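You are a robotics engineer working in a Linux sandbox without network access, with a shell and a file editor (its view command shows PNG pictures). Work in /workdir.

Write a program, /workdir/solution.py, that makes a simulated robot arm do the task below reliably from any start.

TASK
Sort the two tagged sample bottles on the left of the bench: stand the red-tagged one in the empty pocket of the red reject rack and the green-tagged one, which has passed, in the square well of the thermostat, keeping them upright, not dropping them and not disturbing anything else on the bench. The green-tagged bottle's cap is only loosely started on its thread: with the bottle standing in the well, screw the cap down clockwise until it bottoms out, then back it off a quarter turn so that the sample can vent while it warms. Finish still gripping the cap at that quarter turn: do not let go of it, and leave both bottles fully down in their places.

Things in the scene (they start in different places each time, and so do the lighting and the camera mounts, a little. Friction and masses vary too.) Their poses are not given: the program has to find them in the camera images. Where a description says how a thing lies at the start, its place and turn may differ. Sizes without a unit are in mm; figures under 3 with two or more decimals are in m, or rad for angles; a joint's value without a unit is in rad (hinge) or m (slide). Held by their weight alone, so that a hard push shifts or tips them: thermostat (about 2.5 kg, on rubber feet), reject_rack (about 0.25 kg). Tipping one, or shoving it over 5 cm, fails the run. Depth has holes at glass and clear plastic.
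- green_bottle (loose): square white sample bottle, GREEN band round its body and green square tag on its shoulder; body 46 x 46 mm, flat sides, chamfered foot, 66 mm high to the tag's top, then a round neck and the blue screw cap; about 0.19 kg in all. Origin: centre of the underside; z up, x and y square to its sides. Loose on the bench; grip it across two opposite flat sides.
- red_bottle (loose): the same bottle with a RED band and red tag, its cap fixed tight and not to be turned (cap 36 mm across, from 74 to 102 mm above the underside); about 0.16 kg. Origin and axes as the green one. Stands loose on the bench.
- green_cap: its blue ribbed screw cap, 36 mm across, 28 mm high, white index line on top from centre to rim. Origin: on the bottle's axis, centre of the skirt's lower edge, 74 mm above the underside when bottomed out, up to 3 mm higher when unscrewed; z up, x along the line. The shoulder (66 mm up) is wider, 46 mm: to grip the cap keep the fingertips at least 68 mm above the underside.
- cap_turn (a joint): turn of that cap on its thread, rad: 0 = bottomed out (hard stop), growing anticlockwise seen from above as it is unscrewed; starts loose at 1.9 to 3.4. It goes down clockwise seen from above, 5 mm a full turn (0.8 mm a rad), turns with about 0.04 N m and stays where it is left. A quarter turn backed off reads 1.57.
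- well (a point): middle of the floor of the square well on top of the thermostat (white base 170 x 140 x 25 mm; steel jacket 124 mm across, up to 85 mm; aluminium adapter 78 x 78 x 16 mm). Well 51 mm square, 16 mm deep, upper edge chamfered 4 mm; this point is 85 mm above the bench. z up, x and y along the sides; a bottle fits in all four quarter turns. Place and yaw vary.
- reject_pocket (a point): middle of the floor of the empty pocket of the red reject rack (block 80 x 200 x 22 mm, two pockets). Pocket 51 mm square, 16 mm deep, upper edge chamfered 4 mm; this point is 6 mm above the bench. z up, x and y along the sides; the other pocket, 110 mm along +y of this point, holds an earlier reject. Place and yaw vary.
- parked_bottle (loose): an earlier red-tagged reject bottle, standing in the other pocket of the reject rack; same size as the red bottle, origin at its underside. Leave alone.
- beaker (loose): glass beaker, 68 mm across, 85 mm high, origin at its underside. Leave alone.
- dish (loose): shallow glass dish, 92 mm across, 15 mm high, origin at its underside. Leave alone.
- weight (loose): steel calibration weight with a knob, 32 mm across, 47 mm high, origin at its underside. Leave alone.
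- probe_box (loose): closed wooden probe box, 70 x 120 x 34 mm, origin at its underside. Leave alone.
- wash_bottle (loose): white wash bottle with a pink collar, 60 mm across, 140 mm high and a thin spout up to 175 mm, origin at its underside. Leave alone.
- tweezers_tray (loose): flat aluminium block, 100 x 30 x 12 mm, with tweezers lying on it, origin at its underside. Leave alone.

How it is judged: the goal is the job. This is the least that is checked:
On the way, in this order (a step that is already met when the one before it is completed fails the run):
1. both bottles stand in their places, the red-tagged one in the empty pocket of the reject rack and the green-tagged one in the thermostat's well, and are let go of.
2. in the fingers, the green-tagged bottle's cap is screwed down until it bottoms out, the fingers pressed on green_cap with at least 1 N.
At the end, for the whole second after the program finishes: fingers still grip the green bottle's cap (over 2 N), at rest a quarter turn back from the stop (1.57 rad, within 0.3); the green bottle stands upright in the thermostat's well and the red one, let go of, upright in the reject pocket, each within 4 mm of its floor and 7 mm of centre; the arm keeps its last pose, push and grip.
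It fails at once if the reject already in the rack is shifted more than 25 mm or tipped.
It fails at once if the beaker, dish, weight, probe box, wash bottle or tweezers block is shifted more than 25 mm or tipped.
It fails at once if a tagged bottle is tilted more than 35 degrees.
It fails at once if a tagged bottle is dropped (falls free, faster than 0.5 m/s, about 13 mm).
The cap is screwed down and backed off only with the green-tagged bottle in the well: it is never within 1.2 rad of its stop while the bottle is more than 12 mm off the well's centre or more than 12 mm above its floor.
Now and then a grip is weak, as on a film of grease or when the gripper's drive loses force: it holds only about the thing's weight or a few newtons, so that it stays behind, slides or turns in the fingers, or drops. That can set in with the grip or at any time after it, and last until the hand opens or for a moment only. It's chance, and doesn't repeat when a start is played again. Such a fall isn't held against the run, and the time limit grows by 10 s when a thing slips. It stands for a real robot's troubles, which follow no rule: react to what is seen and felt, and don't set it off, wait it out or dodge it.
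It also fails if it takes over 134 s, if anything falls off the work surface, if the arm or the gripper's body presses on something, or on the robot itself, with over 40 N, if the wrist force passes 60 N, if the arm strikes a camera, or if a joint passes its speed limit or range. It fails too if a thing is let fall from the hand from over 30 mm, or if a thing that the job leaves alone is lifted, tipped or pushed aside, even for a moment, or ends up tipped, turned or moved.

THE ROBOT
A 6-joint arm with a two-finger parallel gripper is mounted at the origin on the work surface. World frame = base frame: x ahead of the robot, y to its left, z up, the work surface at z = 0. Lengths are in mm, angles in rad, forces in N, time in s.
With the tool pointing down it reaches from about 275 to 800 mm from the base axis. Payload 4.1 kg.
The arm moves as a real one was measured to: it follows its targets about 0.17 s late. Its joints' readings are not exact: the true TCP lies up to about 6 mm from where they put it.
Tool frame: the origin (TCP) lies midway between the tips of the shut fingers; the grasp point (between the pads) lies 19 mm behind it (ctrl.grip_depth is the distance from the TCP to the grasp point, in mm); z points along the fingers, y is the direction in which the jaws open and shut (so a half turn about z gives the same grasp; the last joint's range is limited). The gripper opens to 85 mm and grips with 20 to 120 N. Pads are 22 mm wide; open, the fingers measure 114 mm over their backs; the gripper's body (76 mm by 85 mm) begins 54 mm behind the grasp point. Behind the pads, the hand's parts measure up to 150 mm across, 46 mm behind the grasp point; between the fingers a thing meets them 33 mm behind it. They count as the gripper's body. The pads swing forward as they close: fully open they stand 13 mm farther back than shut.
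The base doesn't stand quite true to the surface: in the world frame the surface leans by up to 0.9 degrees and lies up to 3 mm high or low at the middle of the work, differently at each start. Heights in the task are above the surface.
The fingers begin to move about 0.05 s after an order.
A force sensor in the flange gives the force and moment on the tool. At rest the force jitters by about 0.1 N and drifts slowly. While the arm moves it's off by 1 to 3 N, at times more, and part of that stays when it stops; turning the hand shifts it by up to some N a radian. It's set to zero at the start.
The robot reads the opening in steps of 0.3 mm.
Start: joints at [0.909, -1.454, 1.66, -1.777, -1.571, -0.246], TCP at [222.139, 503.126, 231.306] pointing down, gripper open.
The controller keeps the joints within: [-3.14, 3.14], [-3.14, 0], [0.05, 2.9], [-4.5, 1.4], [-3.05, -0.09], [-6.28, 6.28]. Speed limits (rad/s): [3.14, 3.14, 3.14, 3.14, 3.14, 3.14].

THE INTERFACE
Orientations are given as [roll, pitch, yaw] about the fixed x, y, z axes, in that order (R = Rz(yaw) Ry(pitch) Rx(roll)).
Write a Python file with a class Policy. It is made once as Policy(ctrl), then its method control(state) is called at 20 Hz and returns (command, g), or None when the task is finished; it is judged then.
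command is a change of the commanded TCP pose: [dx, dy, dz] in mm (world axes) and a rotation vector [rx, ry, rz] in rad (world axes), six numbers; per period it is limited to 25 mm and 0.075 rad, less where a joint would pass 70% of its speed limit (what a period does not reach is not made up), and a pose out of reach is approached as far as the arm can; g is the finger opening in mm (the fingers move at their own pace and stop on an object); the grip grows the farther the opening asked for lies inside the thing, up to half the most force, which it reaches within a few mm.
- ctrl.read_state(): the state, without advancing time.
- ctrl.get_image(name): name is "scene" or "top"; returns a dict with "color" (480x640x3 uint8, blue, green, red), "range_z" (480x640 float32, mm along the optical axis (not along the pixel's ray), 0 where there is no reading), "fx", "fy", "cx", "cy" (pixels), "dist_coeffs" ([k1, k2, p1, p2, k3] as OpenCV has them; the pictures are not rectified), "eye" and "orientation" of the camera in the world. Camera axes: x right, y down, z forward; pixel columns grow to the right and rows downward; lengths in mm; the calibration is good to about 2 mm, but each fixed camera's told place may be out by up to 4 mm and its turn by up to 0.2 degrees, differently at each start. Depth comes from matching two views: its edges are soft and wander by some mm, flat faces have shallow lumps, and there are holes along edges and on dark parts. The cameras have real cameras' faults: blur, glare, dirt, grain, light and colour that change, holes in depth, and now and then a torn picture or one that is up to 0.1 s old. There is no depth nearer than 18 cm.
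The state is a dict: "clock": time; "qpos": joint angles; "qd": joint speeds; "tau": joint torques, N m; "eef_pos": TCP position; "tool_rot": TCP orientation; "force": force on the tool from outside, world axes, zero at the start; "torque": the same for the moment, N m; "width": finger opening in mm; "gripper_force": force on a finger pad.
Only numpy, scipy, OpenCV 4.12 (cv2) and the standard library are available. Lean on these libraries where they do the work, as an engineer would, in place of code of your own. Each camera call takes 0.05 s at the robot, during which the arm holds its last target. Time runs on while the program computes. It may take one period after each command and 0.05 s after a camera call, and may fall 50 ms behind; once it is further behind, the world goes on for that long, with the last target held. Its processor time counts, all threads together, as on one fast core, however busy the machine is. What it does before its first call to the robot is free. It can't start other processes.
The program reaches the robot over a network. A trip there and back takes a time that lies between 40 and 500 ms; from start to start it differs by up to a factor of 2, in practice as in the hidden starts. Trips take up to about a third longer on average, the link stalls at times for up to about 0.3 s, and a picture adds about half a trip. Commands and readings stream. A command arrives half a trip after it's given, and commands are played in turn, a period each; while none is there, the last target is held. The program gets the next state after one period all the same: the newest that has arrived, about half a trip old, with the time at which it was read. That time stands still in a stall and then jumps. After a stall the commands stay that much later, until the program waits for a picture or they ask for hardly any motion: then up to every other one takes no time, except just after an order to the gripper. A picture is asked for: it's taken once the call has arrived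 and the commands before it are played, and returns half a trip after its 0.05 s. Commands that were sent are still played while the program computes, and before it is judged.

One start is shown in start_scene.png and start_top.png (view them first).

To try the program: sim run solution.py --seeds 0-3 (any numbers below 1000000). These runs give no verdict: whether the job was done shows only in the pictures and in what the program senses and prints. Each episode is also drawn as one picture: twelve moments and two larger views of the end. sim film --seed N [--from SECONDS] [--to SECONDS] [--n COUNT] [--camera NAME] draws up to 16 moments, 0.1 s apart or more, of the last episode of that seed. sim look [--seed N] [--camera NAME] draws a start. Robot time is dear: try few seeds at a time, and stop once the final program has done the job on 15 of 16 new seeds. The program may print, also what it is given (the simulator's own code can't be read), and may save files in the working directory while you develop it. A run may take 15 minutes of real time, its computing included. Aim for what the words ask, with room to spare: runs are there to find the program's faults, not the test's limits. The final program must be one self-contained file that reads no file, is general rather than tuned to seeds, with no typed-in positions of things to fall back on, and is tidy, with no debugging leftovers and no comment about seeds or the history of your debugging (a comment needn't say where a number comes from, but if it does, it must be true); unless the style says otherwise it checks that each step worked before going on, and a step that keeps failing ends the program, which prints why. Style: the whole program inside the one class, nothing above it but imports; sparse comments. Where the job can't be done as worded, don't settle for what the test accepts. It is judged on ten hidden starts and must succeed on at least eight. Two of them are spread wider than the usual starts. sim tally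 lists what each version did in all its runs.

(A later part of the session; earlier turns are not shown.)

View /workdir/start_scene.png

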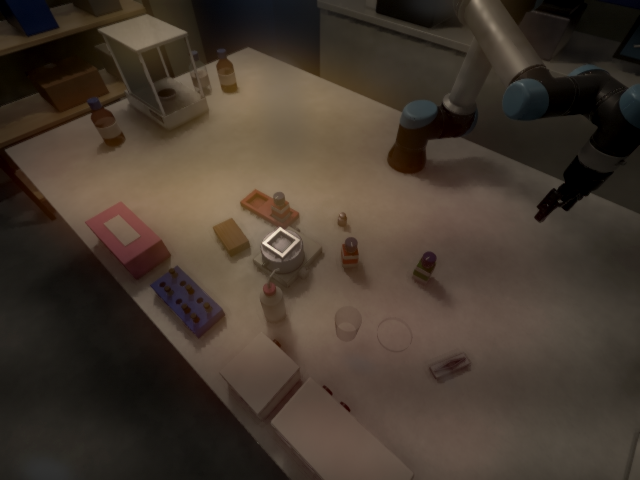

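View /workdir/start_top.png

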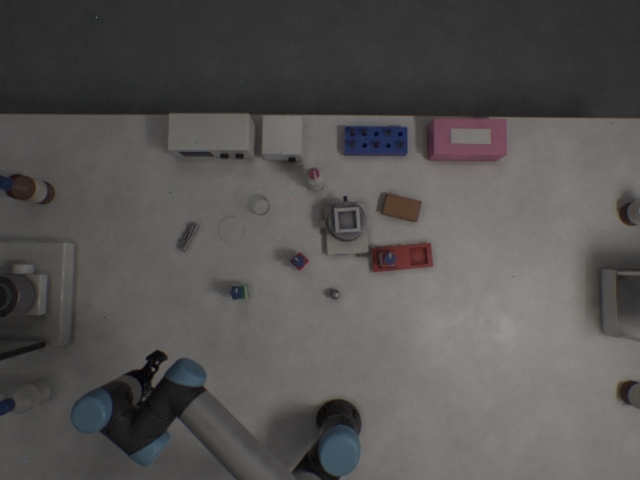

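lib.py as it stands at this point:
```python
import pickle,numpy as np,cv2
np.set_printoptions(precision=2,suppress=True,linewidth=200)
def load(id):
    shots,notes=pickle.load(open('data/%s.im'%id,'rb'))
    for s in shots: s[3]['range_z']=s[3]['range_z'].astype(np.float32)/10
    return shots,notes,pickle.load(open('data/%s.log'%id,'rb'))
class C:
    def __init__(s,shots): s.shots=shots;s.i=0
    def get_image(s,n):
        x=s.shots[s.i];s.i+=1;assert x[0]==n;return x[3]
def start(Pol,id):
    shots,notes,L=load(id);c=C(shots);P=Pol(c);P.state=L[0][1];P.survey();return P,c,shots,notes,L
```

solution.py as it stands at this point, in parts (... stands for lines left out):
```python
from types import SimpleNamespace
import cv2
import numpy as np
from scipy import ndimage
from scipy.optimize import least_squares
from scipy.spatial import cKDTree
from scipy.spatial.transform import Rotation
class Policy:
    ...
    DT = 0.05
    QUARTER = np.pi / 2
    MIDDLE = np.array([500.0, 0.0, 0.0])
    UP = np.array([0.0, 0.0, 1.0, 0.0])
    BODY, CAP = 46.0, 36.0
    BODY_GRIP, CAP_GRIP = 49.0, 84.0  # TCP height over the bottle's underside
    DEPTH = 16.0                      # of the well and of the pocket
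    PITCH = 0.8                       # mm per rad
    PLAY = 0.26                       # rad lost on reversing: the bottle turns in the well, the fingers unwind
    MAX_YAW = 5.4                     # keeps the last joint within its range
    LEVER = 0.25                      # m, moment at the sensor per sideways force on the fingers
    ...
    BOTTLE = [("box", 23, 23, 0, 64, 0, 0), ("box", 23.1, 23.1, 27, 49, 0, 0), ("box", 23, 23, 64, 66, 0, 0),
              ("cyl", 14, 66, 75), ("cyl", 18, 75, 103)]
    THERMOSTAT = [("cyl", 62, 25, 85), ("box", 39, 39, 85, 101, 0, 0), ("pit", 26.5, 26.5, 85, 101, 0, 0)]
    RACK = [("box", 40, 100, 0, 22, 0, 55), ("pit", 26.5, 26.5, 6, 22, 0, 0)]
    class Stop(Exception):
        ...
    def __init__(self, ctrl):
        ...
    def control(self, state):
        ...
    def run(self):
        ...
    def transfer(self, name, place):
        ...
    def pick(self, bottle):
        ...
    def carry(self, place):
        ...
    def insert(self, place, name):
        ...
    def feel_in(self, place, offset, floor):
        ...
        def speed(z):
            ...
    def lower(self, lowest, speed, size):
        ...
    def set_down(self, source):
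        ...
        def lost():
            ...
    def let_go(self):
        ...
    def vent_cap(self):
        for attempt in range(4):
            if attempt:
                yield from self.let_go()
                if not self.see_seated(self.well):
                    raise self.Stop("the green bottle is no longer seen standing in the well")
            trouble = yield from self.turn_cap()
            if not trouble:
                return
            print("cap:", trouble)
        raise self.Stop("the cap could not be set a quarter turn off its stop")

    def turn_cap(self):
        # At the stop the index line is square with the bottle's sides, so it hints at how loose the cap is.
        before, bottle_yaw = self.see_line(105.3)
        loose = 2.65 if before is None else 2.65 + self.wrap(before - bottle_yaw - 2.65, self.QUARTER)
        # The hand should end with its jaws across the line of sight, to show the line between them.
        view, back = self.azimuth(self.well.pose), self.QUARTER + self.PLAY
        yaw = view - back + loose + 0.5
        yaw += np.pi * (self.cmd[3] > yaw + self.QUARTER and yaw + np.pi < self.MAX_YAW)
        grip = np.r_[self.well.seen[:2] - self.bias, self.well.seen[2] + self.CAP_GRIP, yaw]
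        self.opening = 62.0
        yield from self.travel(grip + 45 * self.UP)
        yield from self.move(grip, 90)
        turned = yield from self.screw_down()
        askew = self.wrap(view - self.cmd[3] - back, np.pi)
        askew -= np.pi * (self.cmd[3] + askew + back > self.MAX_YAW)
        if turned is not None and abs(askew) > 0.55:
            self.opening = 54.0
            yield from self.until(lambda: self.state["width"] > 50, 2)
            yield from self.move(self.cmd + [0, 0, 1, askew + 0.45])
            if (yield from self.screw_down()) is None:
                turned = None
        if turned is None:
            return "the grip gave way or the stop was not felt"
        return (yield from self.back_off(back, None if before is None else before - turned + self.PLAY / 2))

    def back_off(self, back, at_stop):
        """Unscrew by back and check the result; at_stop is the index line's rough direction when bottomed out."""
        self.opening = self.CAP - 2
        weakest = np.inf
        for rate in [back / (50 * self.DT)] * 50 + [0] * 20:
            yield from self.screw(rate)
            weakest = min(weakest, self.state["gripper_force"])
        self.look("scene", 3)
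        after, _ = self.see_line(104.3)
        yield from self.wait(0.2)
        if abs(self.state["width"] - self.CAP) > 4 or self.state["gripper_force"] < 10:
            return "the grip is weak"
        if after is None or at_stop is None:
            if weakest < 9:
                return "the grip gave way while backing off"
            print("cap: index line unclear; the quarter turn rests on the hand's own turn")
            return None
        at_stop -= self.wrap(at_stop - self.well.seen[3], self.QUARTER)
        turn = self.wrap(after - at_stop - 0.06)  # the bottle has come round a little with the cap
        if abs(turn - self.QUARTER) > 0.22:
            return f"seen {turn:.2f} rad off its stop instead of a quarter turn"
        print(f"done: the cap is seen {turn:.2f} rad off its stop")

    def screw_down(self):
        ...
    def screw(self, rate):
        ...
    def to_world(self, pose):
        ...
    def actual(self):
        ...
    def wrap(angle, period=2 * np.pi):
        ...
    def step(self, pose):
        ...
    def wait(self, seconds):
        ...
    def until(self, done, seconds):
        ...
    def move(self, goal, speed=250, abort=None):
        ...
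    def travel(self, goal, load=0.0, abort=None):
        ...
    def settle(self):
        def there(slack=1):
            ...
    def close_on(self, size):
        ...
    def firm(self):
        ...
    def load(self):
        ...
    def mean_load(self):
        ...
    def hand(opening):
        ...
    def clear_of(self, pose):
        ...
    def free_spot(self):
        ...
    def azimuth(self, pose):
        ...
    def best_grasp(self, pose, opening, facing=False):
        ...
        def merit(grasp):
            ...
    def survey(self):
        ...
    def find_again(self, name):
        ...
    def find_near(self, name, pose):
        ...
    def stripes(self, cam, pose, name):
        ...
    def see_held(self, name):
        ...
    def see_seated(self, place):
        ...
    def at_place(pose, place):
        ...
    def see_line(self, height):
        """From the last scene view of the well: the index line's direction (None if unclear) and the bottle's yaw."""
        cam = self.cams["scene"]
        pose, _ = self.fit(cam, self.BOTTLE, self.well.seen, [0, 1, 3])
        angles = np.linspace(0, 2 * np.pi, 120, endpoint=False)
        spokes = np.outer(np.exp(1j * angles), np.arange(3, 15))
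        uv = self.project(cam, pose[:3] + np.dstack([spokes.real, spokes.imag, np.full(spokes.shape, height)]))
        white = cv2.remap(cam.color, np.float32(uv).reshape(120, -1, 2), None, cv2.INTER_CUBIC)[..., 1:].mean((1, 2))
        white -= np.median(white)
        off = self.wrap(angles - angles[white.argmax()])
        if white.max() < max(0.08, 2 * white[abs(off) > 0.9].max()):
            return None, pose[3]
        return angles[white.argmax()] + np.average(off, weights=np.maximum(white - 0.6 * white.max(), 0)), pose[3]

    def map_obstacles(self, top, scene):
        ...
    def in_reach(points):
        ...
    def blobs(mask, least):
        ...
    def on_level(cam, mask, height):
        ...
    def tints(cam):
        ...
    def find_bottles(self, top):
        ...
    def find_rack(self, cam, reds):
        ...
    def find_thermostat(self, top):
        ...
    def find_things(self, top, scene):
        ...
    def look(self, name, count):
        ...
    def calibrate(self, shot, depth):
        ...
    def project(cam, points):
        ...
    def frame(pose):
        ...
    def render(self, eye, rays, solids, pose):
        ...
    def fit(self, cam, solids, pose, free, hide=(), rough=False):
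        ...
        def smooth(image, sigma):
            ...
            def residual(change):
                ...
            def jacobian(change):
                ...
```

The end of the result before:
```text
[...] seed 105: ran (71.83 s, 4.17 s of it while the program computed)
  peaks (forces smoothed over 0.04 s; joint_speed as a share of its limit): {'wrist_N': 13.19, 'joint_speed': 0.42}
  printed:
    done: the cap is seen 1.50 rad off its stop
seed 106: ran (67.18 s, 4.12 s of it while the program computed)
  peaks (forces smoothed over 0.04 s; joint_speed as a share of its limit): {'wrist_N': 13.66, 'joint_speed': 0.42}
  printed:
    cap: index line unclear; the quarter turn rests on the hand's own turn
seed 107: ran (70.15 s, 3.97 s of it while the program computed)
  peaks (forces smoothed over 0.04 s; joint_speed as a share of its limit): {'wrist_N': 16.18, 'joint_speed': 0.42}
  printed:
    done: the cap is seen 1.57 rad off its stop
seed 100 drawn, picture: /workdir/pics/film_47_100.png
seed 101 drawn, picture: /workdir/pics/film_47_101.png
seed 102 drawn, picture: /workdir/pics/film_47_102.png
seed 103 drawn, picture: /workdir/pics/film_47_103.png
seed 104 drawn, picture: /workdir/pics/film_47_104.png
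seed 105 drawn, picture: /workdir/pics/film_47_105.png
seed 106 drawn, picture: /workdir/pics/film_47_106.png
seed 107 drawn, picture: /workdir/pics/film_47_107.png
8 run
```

```bash
cd /workdir; export OMP_NUM_THREADS=1 OPENBLAS_NUM_THREADS=1; rm data/L18*.im; cat > truth.py <<'E'
    def run(self):
        yield from super().run()
        self.fin=len(self.shots)
        yield from self.let_go(); yield from self.travel(self.home); yield from self.settle()
        self.look('scene',3); self.look('top',4)
E
cat solution.py devtail.py truth.py > dev.py; sim run dev.py --seeds 100,101,102,106 | tee o1 | grep -E "^seed|LOG|screwed|cap|seated"; cat > t20.py <<'E'
from lib import *
from solution import Policy
rows=[]
for id in [l.split()[1] for l in open('o1') if 'LOG' in l]:
    P,c,shots,notes,L=start(Policy,id);row=[];N=len(shots);out=[]
    for i,n,k in((N-12,'scene',2),(N-10,'scene',3),(N-7,'scene',3),(N-4,'top',4)):
        c.i=i;cam=P.look(n,k);P.cams['scene'],keep=cam,P.cams['scene']
        l,y=P.see_line(104.3);P.cams['scene']=keep
        p=P.fit(cam,P.BOTTLE,P.well.seen,[0,1,3],rough=True)[0]
        out.append((None if l is None else round(P.wrap(l-P.well.seen[3],np.pi/2),2),round(p[3]-P.well.seen[3],2)))
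        X,Y=np.meshgrid(np.arange(-45,45,.25),np.arange(45,-45,-.25));R=P.frame(P.well.seen)
        uv=np.float32(P.project(cam,p[:3]+np.stack([X,Y,X*0+104.3],-1).reshape(-1,3)@R.T).reshape(360,360,2))
        im=((cv2.remap(cam.color,uv,None,cv2.INTER_CUBIC)*.8).clip(0,1)**.7*255).astype(np.uint8);cv2.circle(im,(180,180),72,(0,0,255));cv2.circle(im,(180,180),2,(0,0,255));row.append(im)
    print(id,[tuple(None if v is None else float(v) for v in o) for o in out]);rows.append(np.hstack(row))
cv2.imwrite('a.png',np.vstack(rows))
E
python3 t20.py
```

View /workdir/a.png

```text
seed 100: stopped at 144.01 s: out of time (144.01 s, 5.25 s of it while the program computed)
    LOG L20804_51669
      seated t=33.4 [ 0.5   0.14 -1.98 -0.03] 0.77
      seated t=58.0 [-0.17 -1.05  1.07 -0.05] 0.92
      screwed t=69.2 3.574791833521127 [524.27 -81.32 165.92   0.67]
      screwed t=74.7 0.05054682675657096 [524.45 -81.27 166.68   2.24]
    cap: seen 1.29 rad off its stop instead of a quarter turn
      seated t=81.5 [-0.86  1.32 -0.12 -0.02] 0.92
      screwed t=90.9 1.8048684282218468 [523.14 -81.33 167.38   0.59]
      screwed t=96.5 0.07590308293106718 [523.42 -81.25 168.12   2.21]
    cap: seen 1.25 rad off its stop instead of a quarter turn
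      seated t=103.4 [-1.45  1.55  0.17 -0.04] 0.93
      screwed t=113.0 1.785078332061649 [523.   -81.55 167.38   0.59]
      screwed t=118.7 0.0803550833427531 [523.28 -81.46 168.12   2.21]
    cap: seen 1.25 rad off its stop instead of a quarter turn
      seated t=125.7 [-1.77  1.31  0.16 -0.07] 0.93
      screwed t=135.1 1.8049768577530518 [522.95 -81.63 167.38   0.61]
      screwed t=140.6 0.09399892248868769 [523.25 -81.56 168.12   2.21]
seed 101: ran (87.9 s, 4.58 s of it while the program computed)
    LOG L20804_43316
      seated t=29.2 [ 0.14 -1.16 -2.99 -0.03] 0.88
      seated t=58.2 [ 0.62 -0.99 -0.61  0.06] 0.89
      screwed t=69.2 2.680023977654055 [529.35 -11.76 166.5    1.8 ]
    done: the cap is seen 1.66 rad off its stop
seed 102: ran (86.6 s, 5.15 s of it while the program computed)
    LOG L20804_55227
      seated t=29.4 [-0.77 -1.92 -1.92 -0.08] 0.87
      seated t=57.7 [ 0.01 -0.56 -1.85 -0.01] 0.93
      screwed t=67.9 2.32998502153745 [608.01  -0.01 166.84   2.  ]
    done: the cap is seen 1.60 rad off its stop
seed 106: ran (85.59 s, 4.86 s of it while the program computed)
    LOG L20804_12282
      seated t=33.5 [-0.49  0.3  -1.51  0.02] 0.88
      seated t=60.0 [-1.33 -0.63 -0.59 -0.02] 0.96
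      screwed t=69.7 2.4745772658442022 [684.72  11.81 166.77   2.17]
    cap: index line unclear; the quarter turn rests on the hand's own turn
seed 100 drawn, picture: /workdir/pics/film_51_100.png
seed 101 drawn, picture: /workdir/pics/film_51_101.png
seed 102 drawn, picture: /workdir/pics/film_51_102.png
seed 106 drawn, picture: /workdir/pics/film_51_106.png
Traceback (most recent call last):
  File "/workdir/t20.py", line 7, in <module>
    c.i=i;cam=P.look(n,k);P.cams['scene'],keep=cam,P.cams['scene']
              ~~~~~~^^^^^
  File "/workdir/solution.py", line 642, in look
    shots = [self.ctrl.get_image(name) for _ in range(count)]
             ~~~~~~~~~~~~~~~~~~~^^^^^^
  File "/workdir/lib.py", line 10, in get_image
    x=s.shots[s.i];s.i+=1;assert x[0]==n;return x[3]
                                 ^^^^^^^
AssertionError
```

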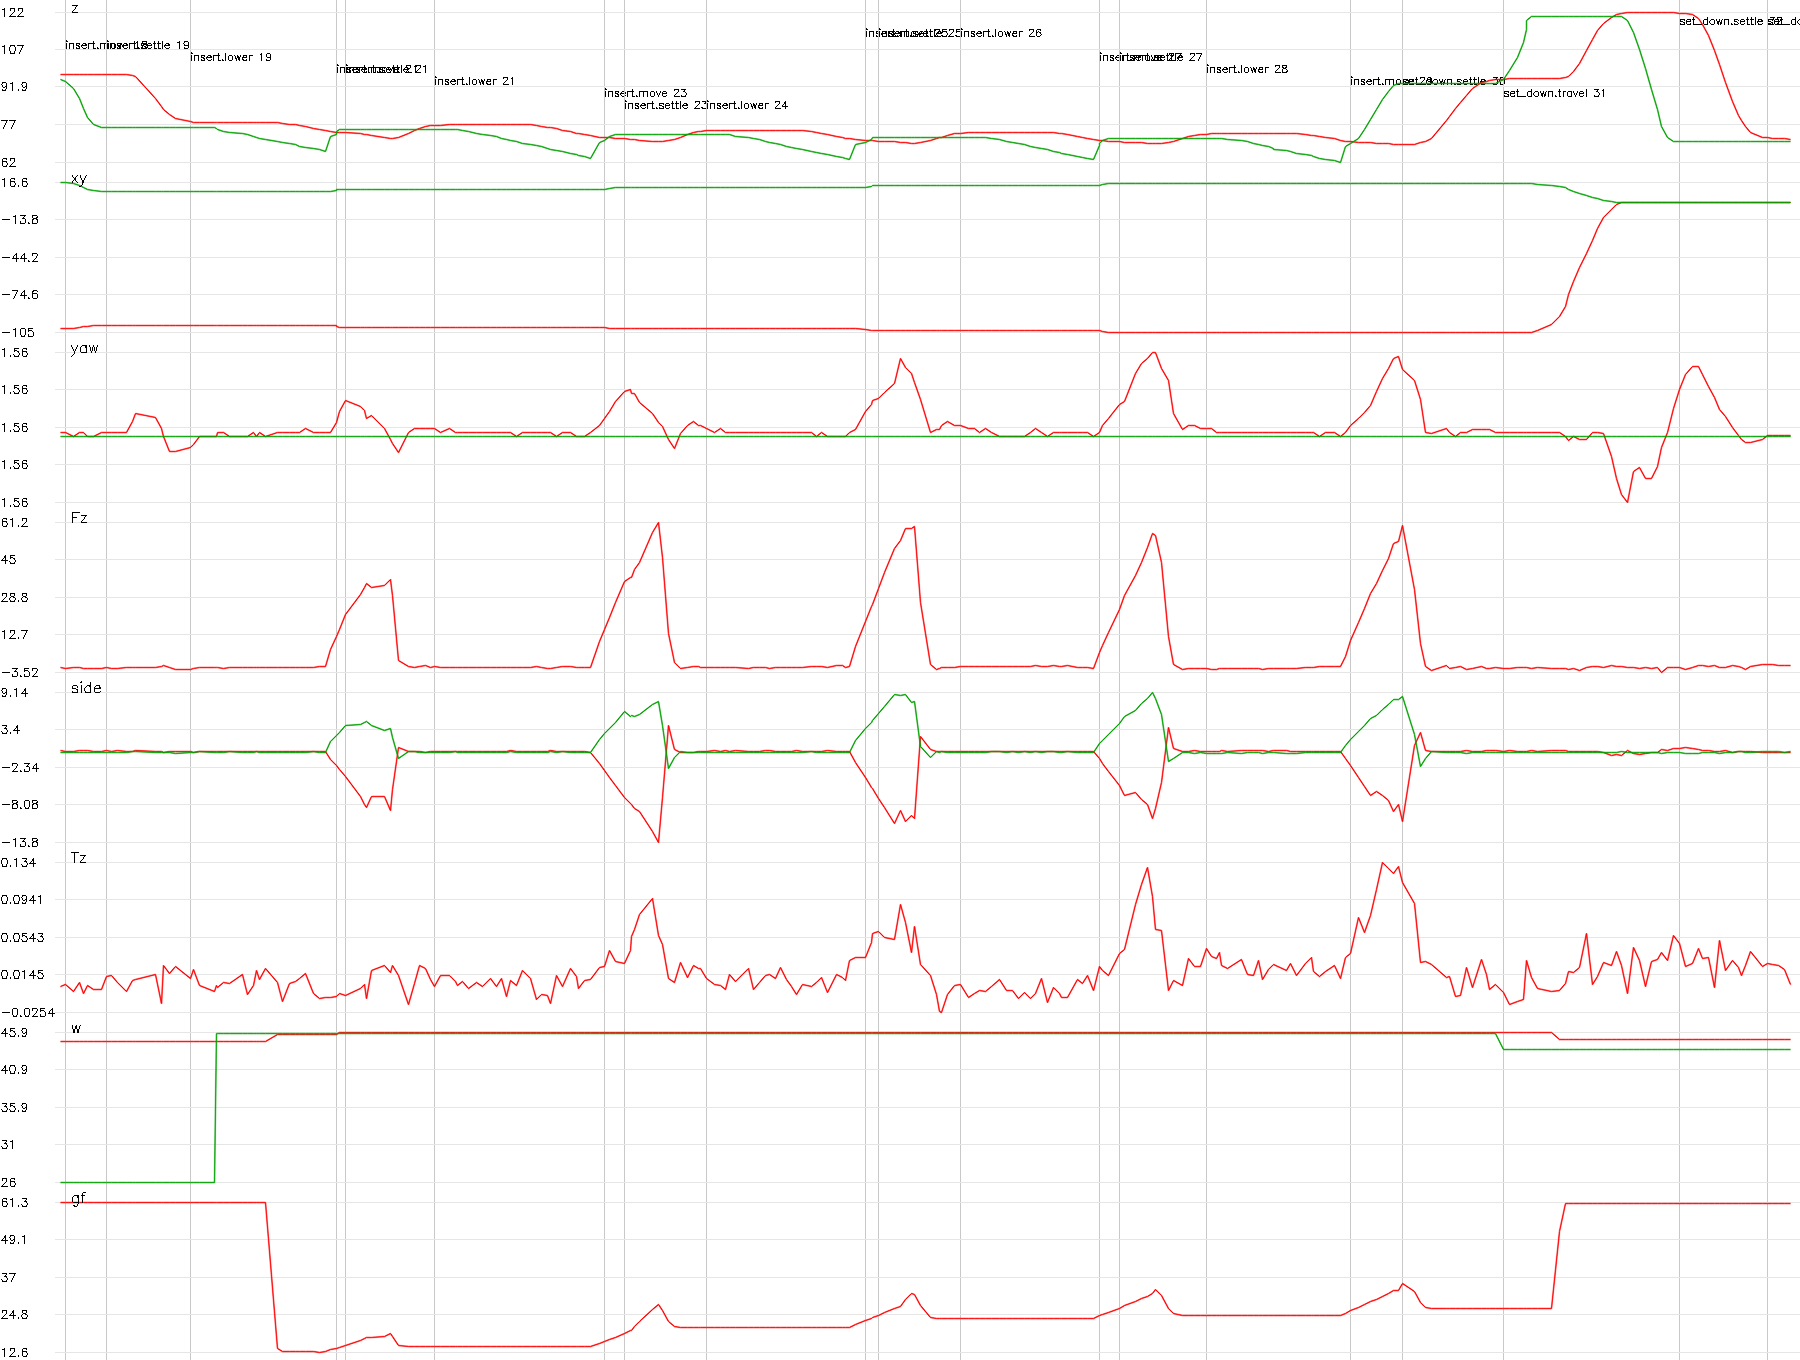

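```bash
cd /workdir; export OMP_NUM_THREADS=1 OPENBLAS_NUM_THREADS=1; python3 - <<'E'
s=open('t20.py').read()
s=s.replace("for i,n,k in((N-12,'scene',2),(N-10,'scene',3),(N-7,'scene',3),(N-4,'top',4)):","""G=[]
    for i,x in enumerate(shots):
        if G and G[-1][3]==x[1] and G[-1][1]==x[0]: G[-1][2]+=1
        else: G.append([i,x[0],1,x[1]])
    for i,n,k,_ in G[-4:]:""")
open('t20.py','w').write(s)
E
python3 t20.py; cat o1 | grep -E "bottle|held"
```

View /workdir/a.png

```text
L20804_51669 [(-0.26, 0.02), (-0.08, -0.04), (-0.26, 0.02), (-0.1, -0.06)]
L20804_43316 [(-0.7, 0.04), (0.15, 0.11), (0.01, 0.09), (0.08, 0.01)]
L20804_55227 [(0.57, -0.01), (0.08, 0.12), (0.1, 0.1), (0.09, 0.01)]
L20804_12282 [(0.68, -0.02), (None, 0.09), (0.06, 0.07), (0.1, 0.14)]
    red bottle: the grip gave way
      held t=24.3 [ -4.01   3.61 -49.7    0.  ] [0.94, 0.94] []
      held t=44.2 [ -1.24   3.83 -48.79   0.  ] [0.95, 0.95] []
      held t=49.8 [ -2.35   2.38 -48.79   0.  ] [0.96, 0.96] []
      held t=19.7 [  2.99   4.   -49.44   0.  ] [0.88, 0.88] []
      held t=42.3 [  2.92   3.06 -52.02   0.  ] [0.89, 0.89] []
      held t=48.9 [  2.07   6.56 -52.56   0.  ] [0.89, 0.89] []
      held t=20.2 [ -1.19   3.49 -50.74   0.  ] [0.91, 0.91] []
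      held t=41.5 [ -3.44  -0.08 -52.42   0.  ] [0.93, 0.94] []
      held t=48.1 [ -2.73   3.01 -52.08   0.  ] [0.94, 0.94] []
    red bottle: the grip gave way
      held t=24.2 [ -0.23   1.49 -52.82   0.  ] [0.95, 0.95] []
      held t=46.3 [  0.51   4.8  -54.89   0.  ] [0.97, 0.97] []
      held t=51.9 [  1.05  -0.45 -54.32   0.  ] [0.96, 0.96] []
```

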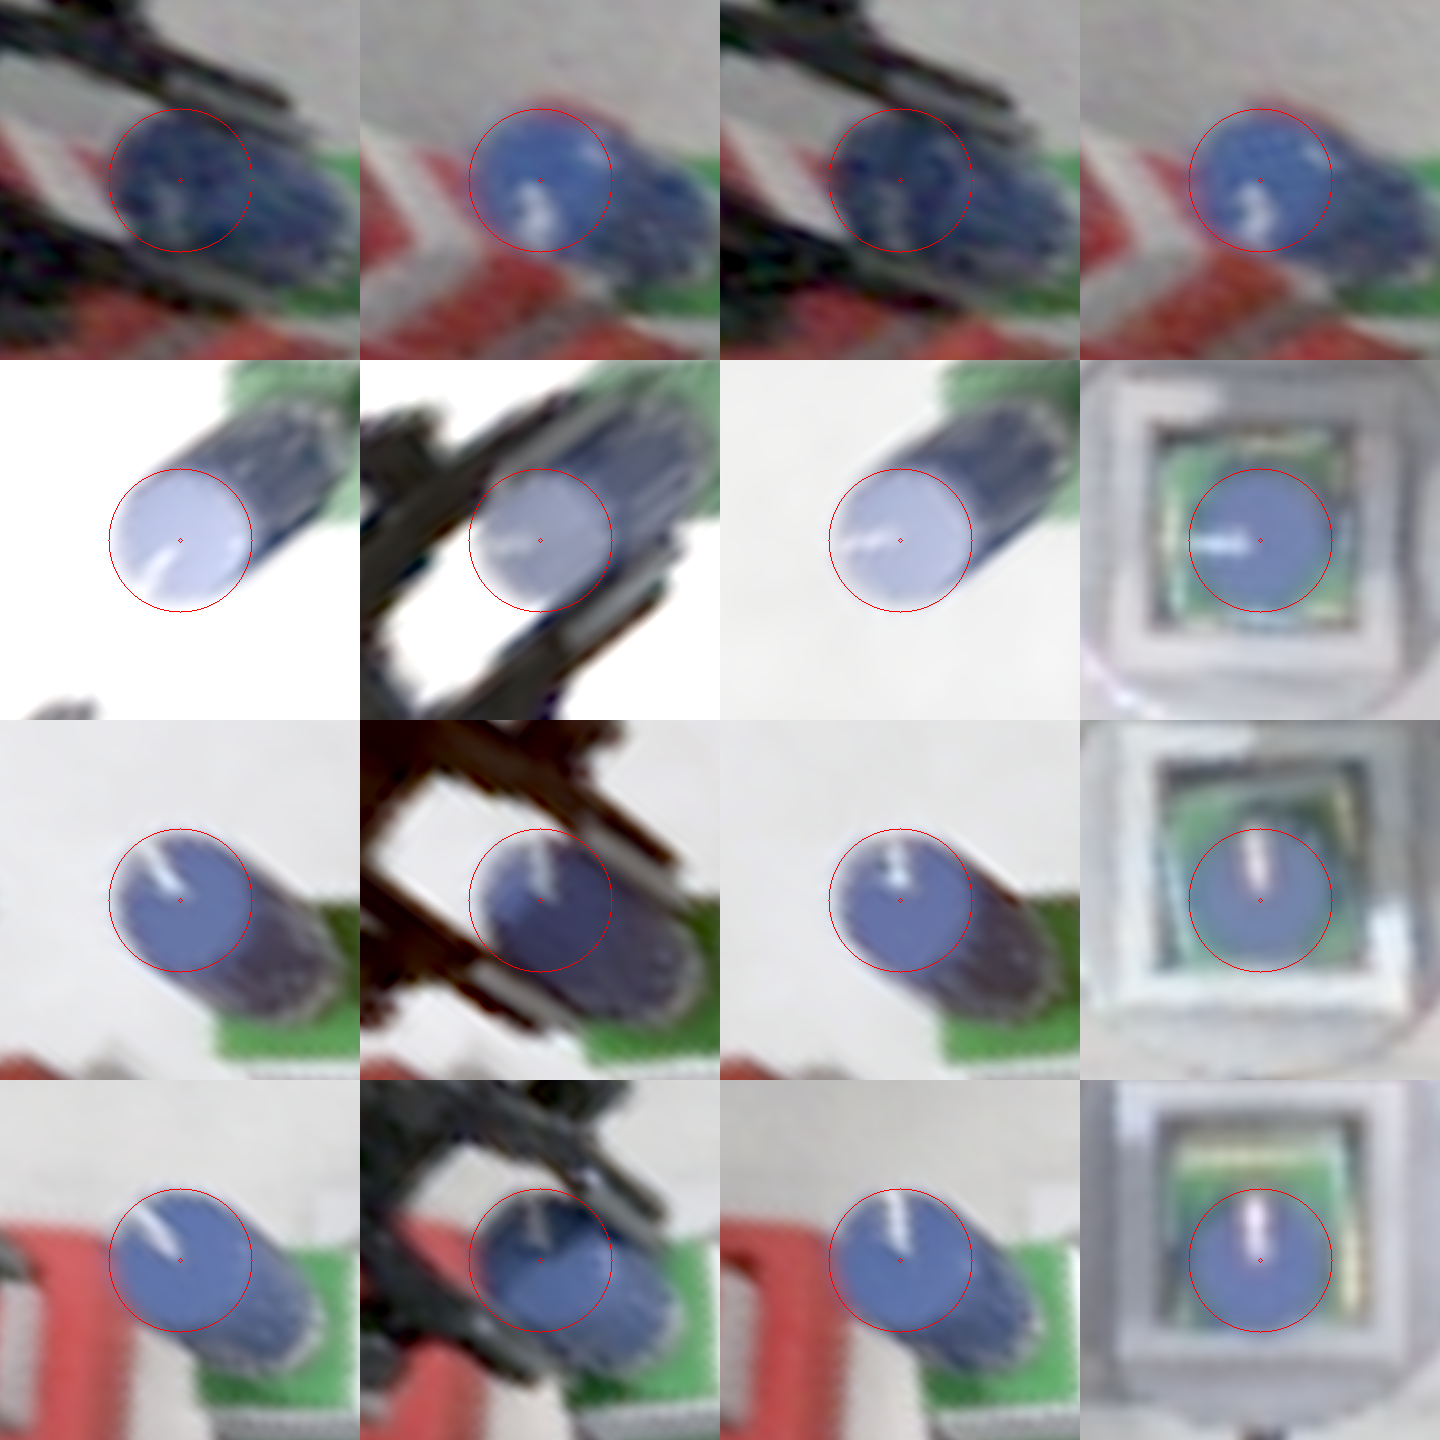

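```bash
cd /workdir; export OMP_NUM_THREADS=1 OPENBLAS_NUM_THREADS=1; cat > t21.py <<'E'
from lib import *
import glob,sys
from solution import Policy
def line(P,cam,pose,h,mode):
    angles = np.linspace(0, 2 * np.pi, 120, endpoint=False)
    spokes = np.outer(np.exp(1j * angles), np.arange(*((3,15) if mode!=2 else (6,15))))
    uv = P.project(cam, pose[:3] + np.dstack([spokes.real, spokes.imag, np.full(spokes.shape, h)]))
    c = cv2.remap(cam.color, np.float32(uv).reshape(120, -1, 2), None, cv2.INTER_CUBIC)
    white=c[...,1:].mean((1,2)) if mode==0 else (c[...,1:].mean(2)-.55*c[...,0]).mean(1)
    white -= np.median(white);off = P.wrap(angles - angles[white.argmax()])
    if white.max() < max(0.08 if mode==0 else .04, 2 * white[abs(off) > 0.9].max()): return np.nan
    return P.wrap(angles[white.argmax()] + np.average(off, weights=np.maximum(white - 0.6 * white.max(), 0))-P.well.seen[3],np.pi/2)
out=[]
for f in sorted(glob.glob('data/L*.im'))[int(sys.argv[1])::4]:
    P,c,shots,notes,L=start(Policy,f[5:-3])
    idx=[i for i,s in enumerate(shots[:-2]) if s[2] is not None and 30<L[s[1]-1][1]['width']<38 and shots[i+2][1]==s[1]]
    if not idx: continue
    c.i=idx[0];cam=P.look('scene',3);cmd=shots[idx[0]][2]
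    p0=P.fit(cam,P.BOTTLE,P.well.seen,[0,1,3])[0];o=[line(P,cam,p0,104.3,m) for m in(0,1,2)]
    g=np.r_[P.well.seen[:3],P.well.seen[3]+.06];hide=[(P.hand(35),np.r_[p0[:2],cmd[2:]])]
    p1=P.fit(cam,P.BOTTLE,p0,[0,1,3],hide)[0];o+=[line(P,cam,p1,104.3,m) for m in(0,1,2)]
    out.append(o)
np.save('r%s.npy'%sys.argv[1],out)
E
for i in 0 1 2 3; do python3 t21.py $i & done; wait; python3 -c "
import numpy as np;np.set_printoptions(precision=2,suppress=True)
a=np.vstack([np.load('r%d.npy'%i) for i in range(4)]);print(a,np.nanmean(a,0),np.nanstd(a,0))"
```

```text
[[ 0.12  0.11  0.12  0.11  0.1   0.11]
 [ 0.04  0.02  0.04  0.05  0.02  0.04]
 [ 0.2   0.2   0.21  0.19  0.19  0.19]
 [ 0.15  0.16  0.16  0.15  0.16  0.16]
 [ 0.1   0.1   0.09  0.11  0.11  0.1 ]
 [-0.   -0.    0.    0.   -0.    0.01]
 [-0.21 -0.26 -0.22 -0.19 -0.24 -0.2 ]
 [ 0.11  0.11  0.11  0.17  0.16  0.16]
 [ 0.1   0.09  0.08  0.14  0.12  0.11]
 [ 0.03  0.03  0.03  0.01  0.02  0.02]
 [ 0.08  0.05  0.06  0.05  0.02  0.03]
 [-0.02 -0.02 -0.01 -0.   -0.    0.01]
 [ 0.14  0.13  0.11  0.17  0.16  0.14]
 [  nan  0.12  0.14   nan  0.1   0.11]] [0.07 0.06 0.07 0.07 0.06 0.07] [0.1  0.11 0.1  0.1  0.11 0.1 ]
```

```bash
cd /workdir; cat > edit12.py <<'E'
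s=open('solution.py').read()
def rep(a,b):
    global s
    assert a in s,a
    s=s.replace(a,b)
rep('''        white = cv2.remap(cam.color, np.float32(uv).reshape(120, -1, 2), None, cv2.INTER_CUBIC)[..., 1:].mean((1, 2))
''','''        color = cv2.remap(cam.color, np.float32(uv).reshape(120, -1, 2), None, cv2.INTER_CUBIC)
        white = color.mean(1) @ [-0.55, 0.5, 0.5]  # about zero for the cap's blue, lit or shaded
''')
rep("max(0.08, 2 * white","max(0.04, 2 * white")
rep("trouble = yield from self.turn_cap()","trouble = yield from self.turn_cap(attempt > 0)")
rep("def turn_cap(self):","def turn_cap(self, again):")
rep('''        return (yield from self.back_off(back, None if before is None else before - turned + self.PLAY / 2))
''','''        # If the way back down shows that the last try was right after all, the line is not to be trusted.
        trusted = before is not None and not (again and abs(turned - back) < 0.15)
        return (yield from self.back_off(back, before - turned + self.PLAY / 2 if trusted else None))
''')
rep('''print("cap: index line unclear; the quarter turn rests on the hand's own turn")''','''print("done: the index line is unclear, so the quarter turn rests on the hand's own turn")''')
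rep("        if abs(turn - self.QUARTER) > 0.22:","        if abs(turn - self.QUARTER) > (0.18 if weakest < 9 else 0.35):  # the line is a coarser gauge than the hand")
open('solution.py','w').write(s)
E
python3 edit12.py; python3 -c "import solution"; awk 'length>120' solution.py; sim run solution.py --seeds 100; sim run solution.py --seeds 200-207
```

```text
seed 100: ran (97.94 s, 8.0 s of it while the program computed)
  peaks (forces smoothed over 0.04 s; joint_speed as a share of its limit): {'wrist_N': 15.76, 'joint_speed': 0.42}
  printed:
    cap: seen 1.21 rad off its stop instead of a quarter turn
    done: the index line is unclear, so the quarter turn rests on the hand's own turn
seed 100 drawn, picture: /workdir/pics/film_52_100.png
1 run
seed 200: ran (72.37 s, 5.71 s of it while the program computed)
  peaks (forces smoothed over 0.04 s; joint_speed as a share of its limit): {'wrist_N': 12.57, 'joint_speed': 0.42}
  printed:
    done: the cap is seen 1.52 rad off its stop
seed 201: ran (71.58 s, 6.07 s of it while the program computed)
  peaks (forces smoothed over 0.04 s; joint_speed as a share of its limit): {'wrist_N': 27.16, 'joint_speed': 0.42}
  printed:
    done: the cap is seen 1.42 rad off its stop
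seed 202: ran (71.06 s, 4.71 s of it while the program computed)
  peaks (forces smoothed over 0.04 s; joint_speed as a share of its limit): {'wrist_N': 14.68, 'joint_speed': 0.42}
  printed:
    done: the cap is seen 1.68 rad off its stop
seed 203: ran (70.93 s, 4.84 s of it while the program computed)
  peaks (forces smoothed over 0.04 s; joint_speed as a share of its limit): {'wrist_N': 34.09, 'joint_speed': 0.45}
  printed:
    done: the cap is seen 1.67 rad off its stop
seed 204: ran (75.78 s, 4.38 s of it while the program computed)
  peaks (forces smoothed over 0.04 s; joint_speed as a share of its limit): {'wrist_N': 16.59, 'joint_speed': 0.42}
  printed:
    done: the cap is seen 1.59 rad off its stop
seed 205: ran (70.45 s, 4.64 s of it while the program computed)
  peaks (forces smoothed over 0.04 s; joint_speed as a share of its limit): {'wrist_N': 20.07, 'joint_speed': 0.42}
  printed:
    done: the cap is seen 1.45 rad off its stop
seed 206: ran (87.68 s, 4.33 s of it while the program computed)
  peaks (forces smoothed over 0.04 s; joint_speed as a share of its limit): {'wrist_N': 16.63, 'joint_speed': 0.42}
  printed:
    red bottle: the grip gave way
    done: the index line is unclear, so the quarter turn rests on the hand's own turn
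seed 207: ran (66.78 s, 4.65 s of it while the program computed)
  peaks (forces smoothed over 0.04 s; joint_speed as a share of its limit): {'wrist_N': 15.23, 'joint_speed': 0.42}
  printed:
    done: the cap is seen 1.69 rad off its stop
seed 200 drawn, picture: /workdir/pics/film_60_200.png
seed 201 drawn, picture: /workdir/pics/film_60_201.png
seed 202 drawn, picture: /workdir/pics/film_60_202.png
seed 203 drawn, picture: /workdir/pics/film_60_203.png
seed 204 drawn, picture: /workdir/pics/film_60_204.png
seed 205 drawn, picture: /workdir/pics/film_60_205.png
seed 206 drawn, picture: /workdir/pics/film_60_206.png
seed 207 drawn, picture: /workdir/pics/film_60_207.png
8 run
```

```bash
cd /workdir; sim run solution.py --seeds 208-215; sim tally | tail -3; python3 - <<'E'
import cv2,glob,numpy as np
T=[]
for s in range(200,216):
    im=cv2.imread(sorted(glob.glob('pics/film_*_%d.png'%s))[-1]);c=cv2.resize(im[675+110:675+340,600+160:600+420],None,fx=1.8,fy=1.8,interpolation=cv2.INTER_CUBIC)
    c=cv2.convertScaleAbs(c,alpha=1.4);cv2.putText(c,str(s),(5,20),0,.7,(0,255,255),2);T.append(c)
cv2.imwrite('a.png',np.vstack([np.hstack(T[i:i+4]) for i in range(0,16,4)]))
E
```

View /workdir/a.png

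```text
seed 208: ran (83.98 s, 7.72 s of it while the program computed)
  peaks (forces smoothed over 0.04 s; joint_speed as a share of its limit): {'wrist_N': 22.08, 'joint_speed': 0.42}
  printed:
    done: the cap is seen 1.69 rad off its stop
seed 209: ran (69.59 s, 5.86 s of it while the program computed)
  peaks (forces smoothed over 0.04 s; joint_speed as a share of its limit): {'wrist_N': 13.54, 'joint_speed': 0.42}
  printed:
    done: the cap is seen 1.73 rad off its stop
seed 210: ran (68.22 s, 4.49 s of it while the program computed)
  peaks (forces smoothed over 0.04 s; joint_speed as a share of its limit): {'wrist_N': 17.52, 'joint_speed': 0.49}
  printed:
    done: the cap is seen 1.62 rad off its stop
seed 211: ran (73.32 s, 5.22 s of it while the program computed)
  peaks (forces smoothed over 0.04 s; joint_speed as a share of its limit): {'wrist_N': 19.34, 'joint_speed': 0.43}
  printed:
    done: the index line is unclear, so the quarter turn rests on the hand's own turn
seed 212: ran (70.19 s, 4.42 s of it while the program computed)
  peaks (forces smoothed over 0.04 s; joint_speed as a share of its limit): {'wrist_N': 15.95, 'joint_speed': 0.42}
  printed:
    done: the cap is seen 1.73 rad off its stop
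seed 213: ran (71.25 s, 3.32 s of it while the program computed)
  peaks (forces smoothed over 0.04 s; joint_speed as a share of its limit): {'wrist_N': 12.38, 'joint_speed': 0.42}
  printed:
    done: the cap is seen 1.54 rad off its stop
seed 214: ran (75.97 s, 3.45 s of it while the program computed)
  peaks (forces smoothed over 0.04 s; joint_speed as a share of its limit): {'wrist_N': 16.67, 'joint_speed': 0.42}
  printed:
    done: the cap is seen 1.59 rad off its stop
seed 215: ran (66.22 s, 4.54 s of it while the program computed)
  peaks (forces smoothed over 0.04 s; joint_speed as a share of its limit): {'wrist_N': 13.94, 'joint_speed': 0.46}
  printed:
    done: the cap is seen 1.64 rad off its stop
seed 208 drawn, picture: /workdir/pics/film_68_208.png
seed 209 drawn, picture: /workdir/pics/film_68_209.png
seed 210 drawn, picture: /workdir/pics/film_68_210.png
seed 211 drawn, picture: /workdir/pics/film_68_211.png
seed 212 drawn, picture: /workdir/pics/film_68_212.png
seed 213 drawn, picture: /workdir/pics/film_68_213.png
seed 214 drawn, picture: /workdir/pics/film_68_214.png
seed 215 drawn, picture: /workdir/pics/film_68_215.png
8 run
version 14, solution.py: 8 runs, on seeds 100-107; peak wrist force 19 N, highest fall 0 mm, largest shift of a thing to be left alone 0 mm
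version 15, dev.py: 4 runs, on seeds 100-102,106; peak wrist force 20 N, highest fall 0 mm, largest shift of a thing to be left alone 0 mm
version 16, solution.py as it stands: 17 runs, on seeds 100,200-215; peak wrist force 34 N, highest fall 0 mm, largest shift of a thing to be left alone 0 mm
```

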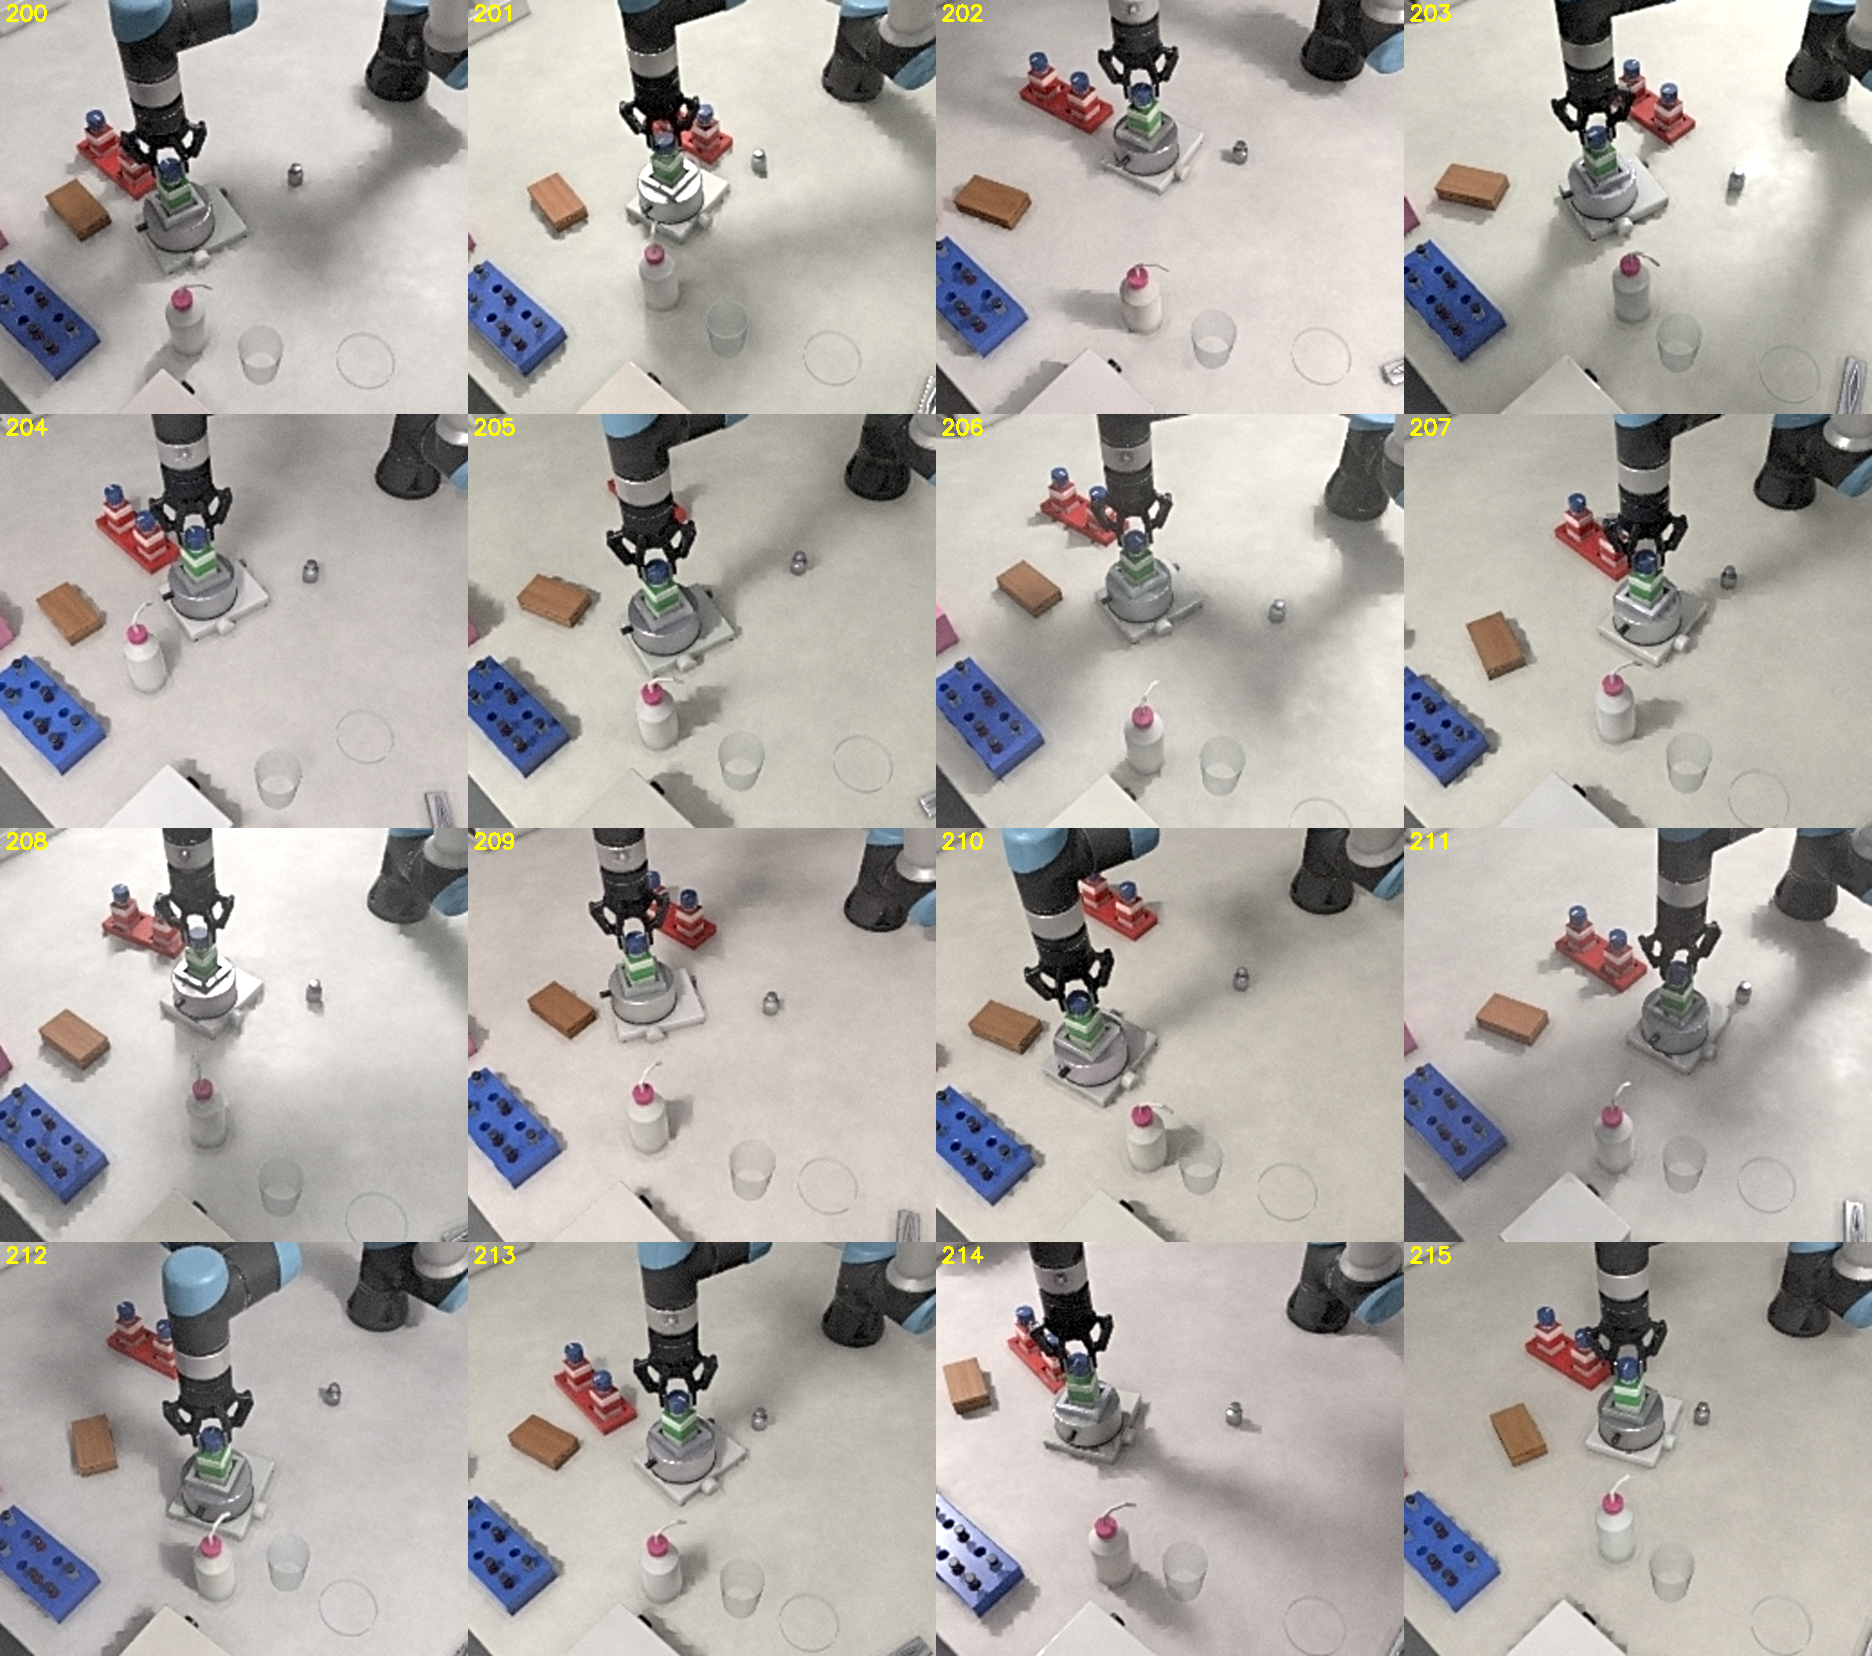

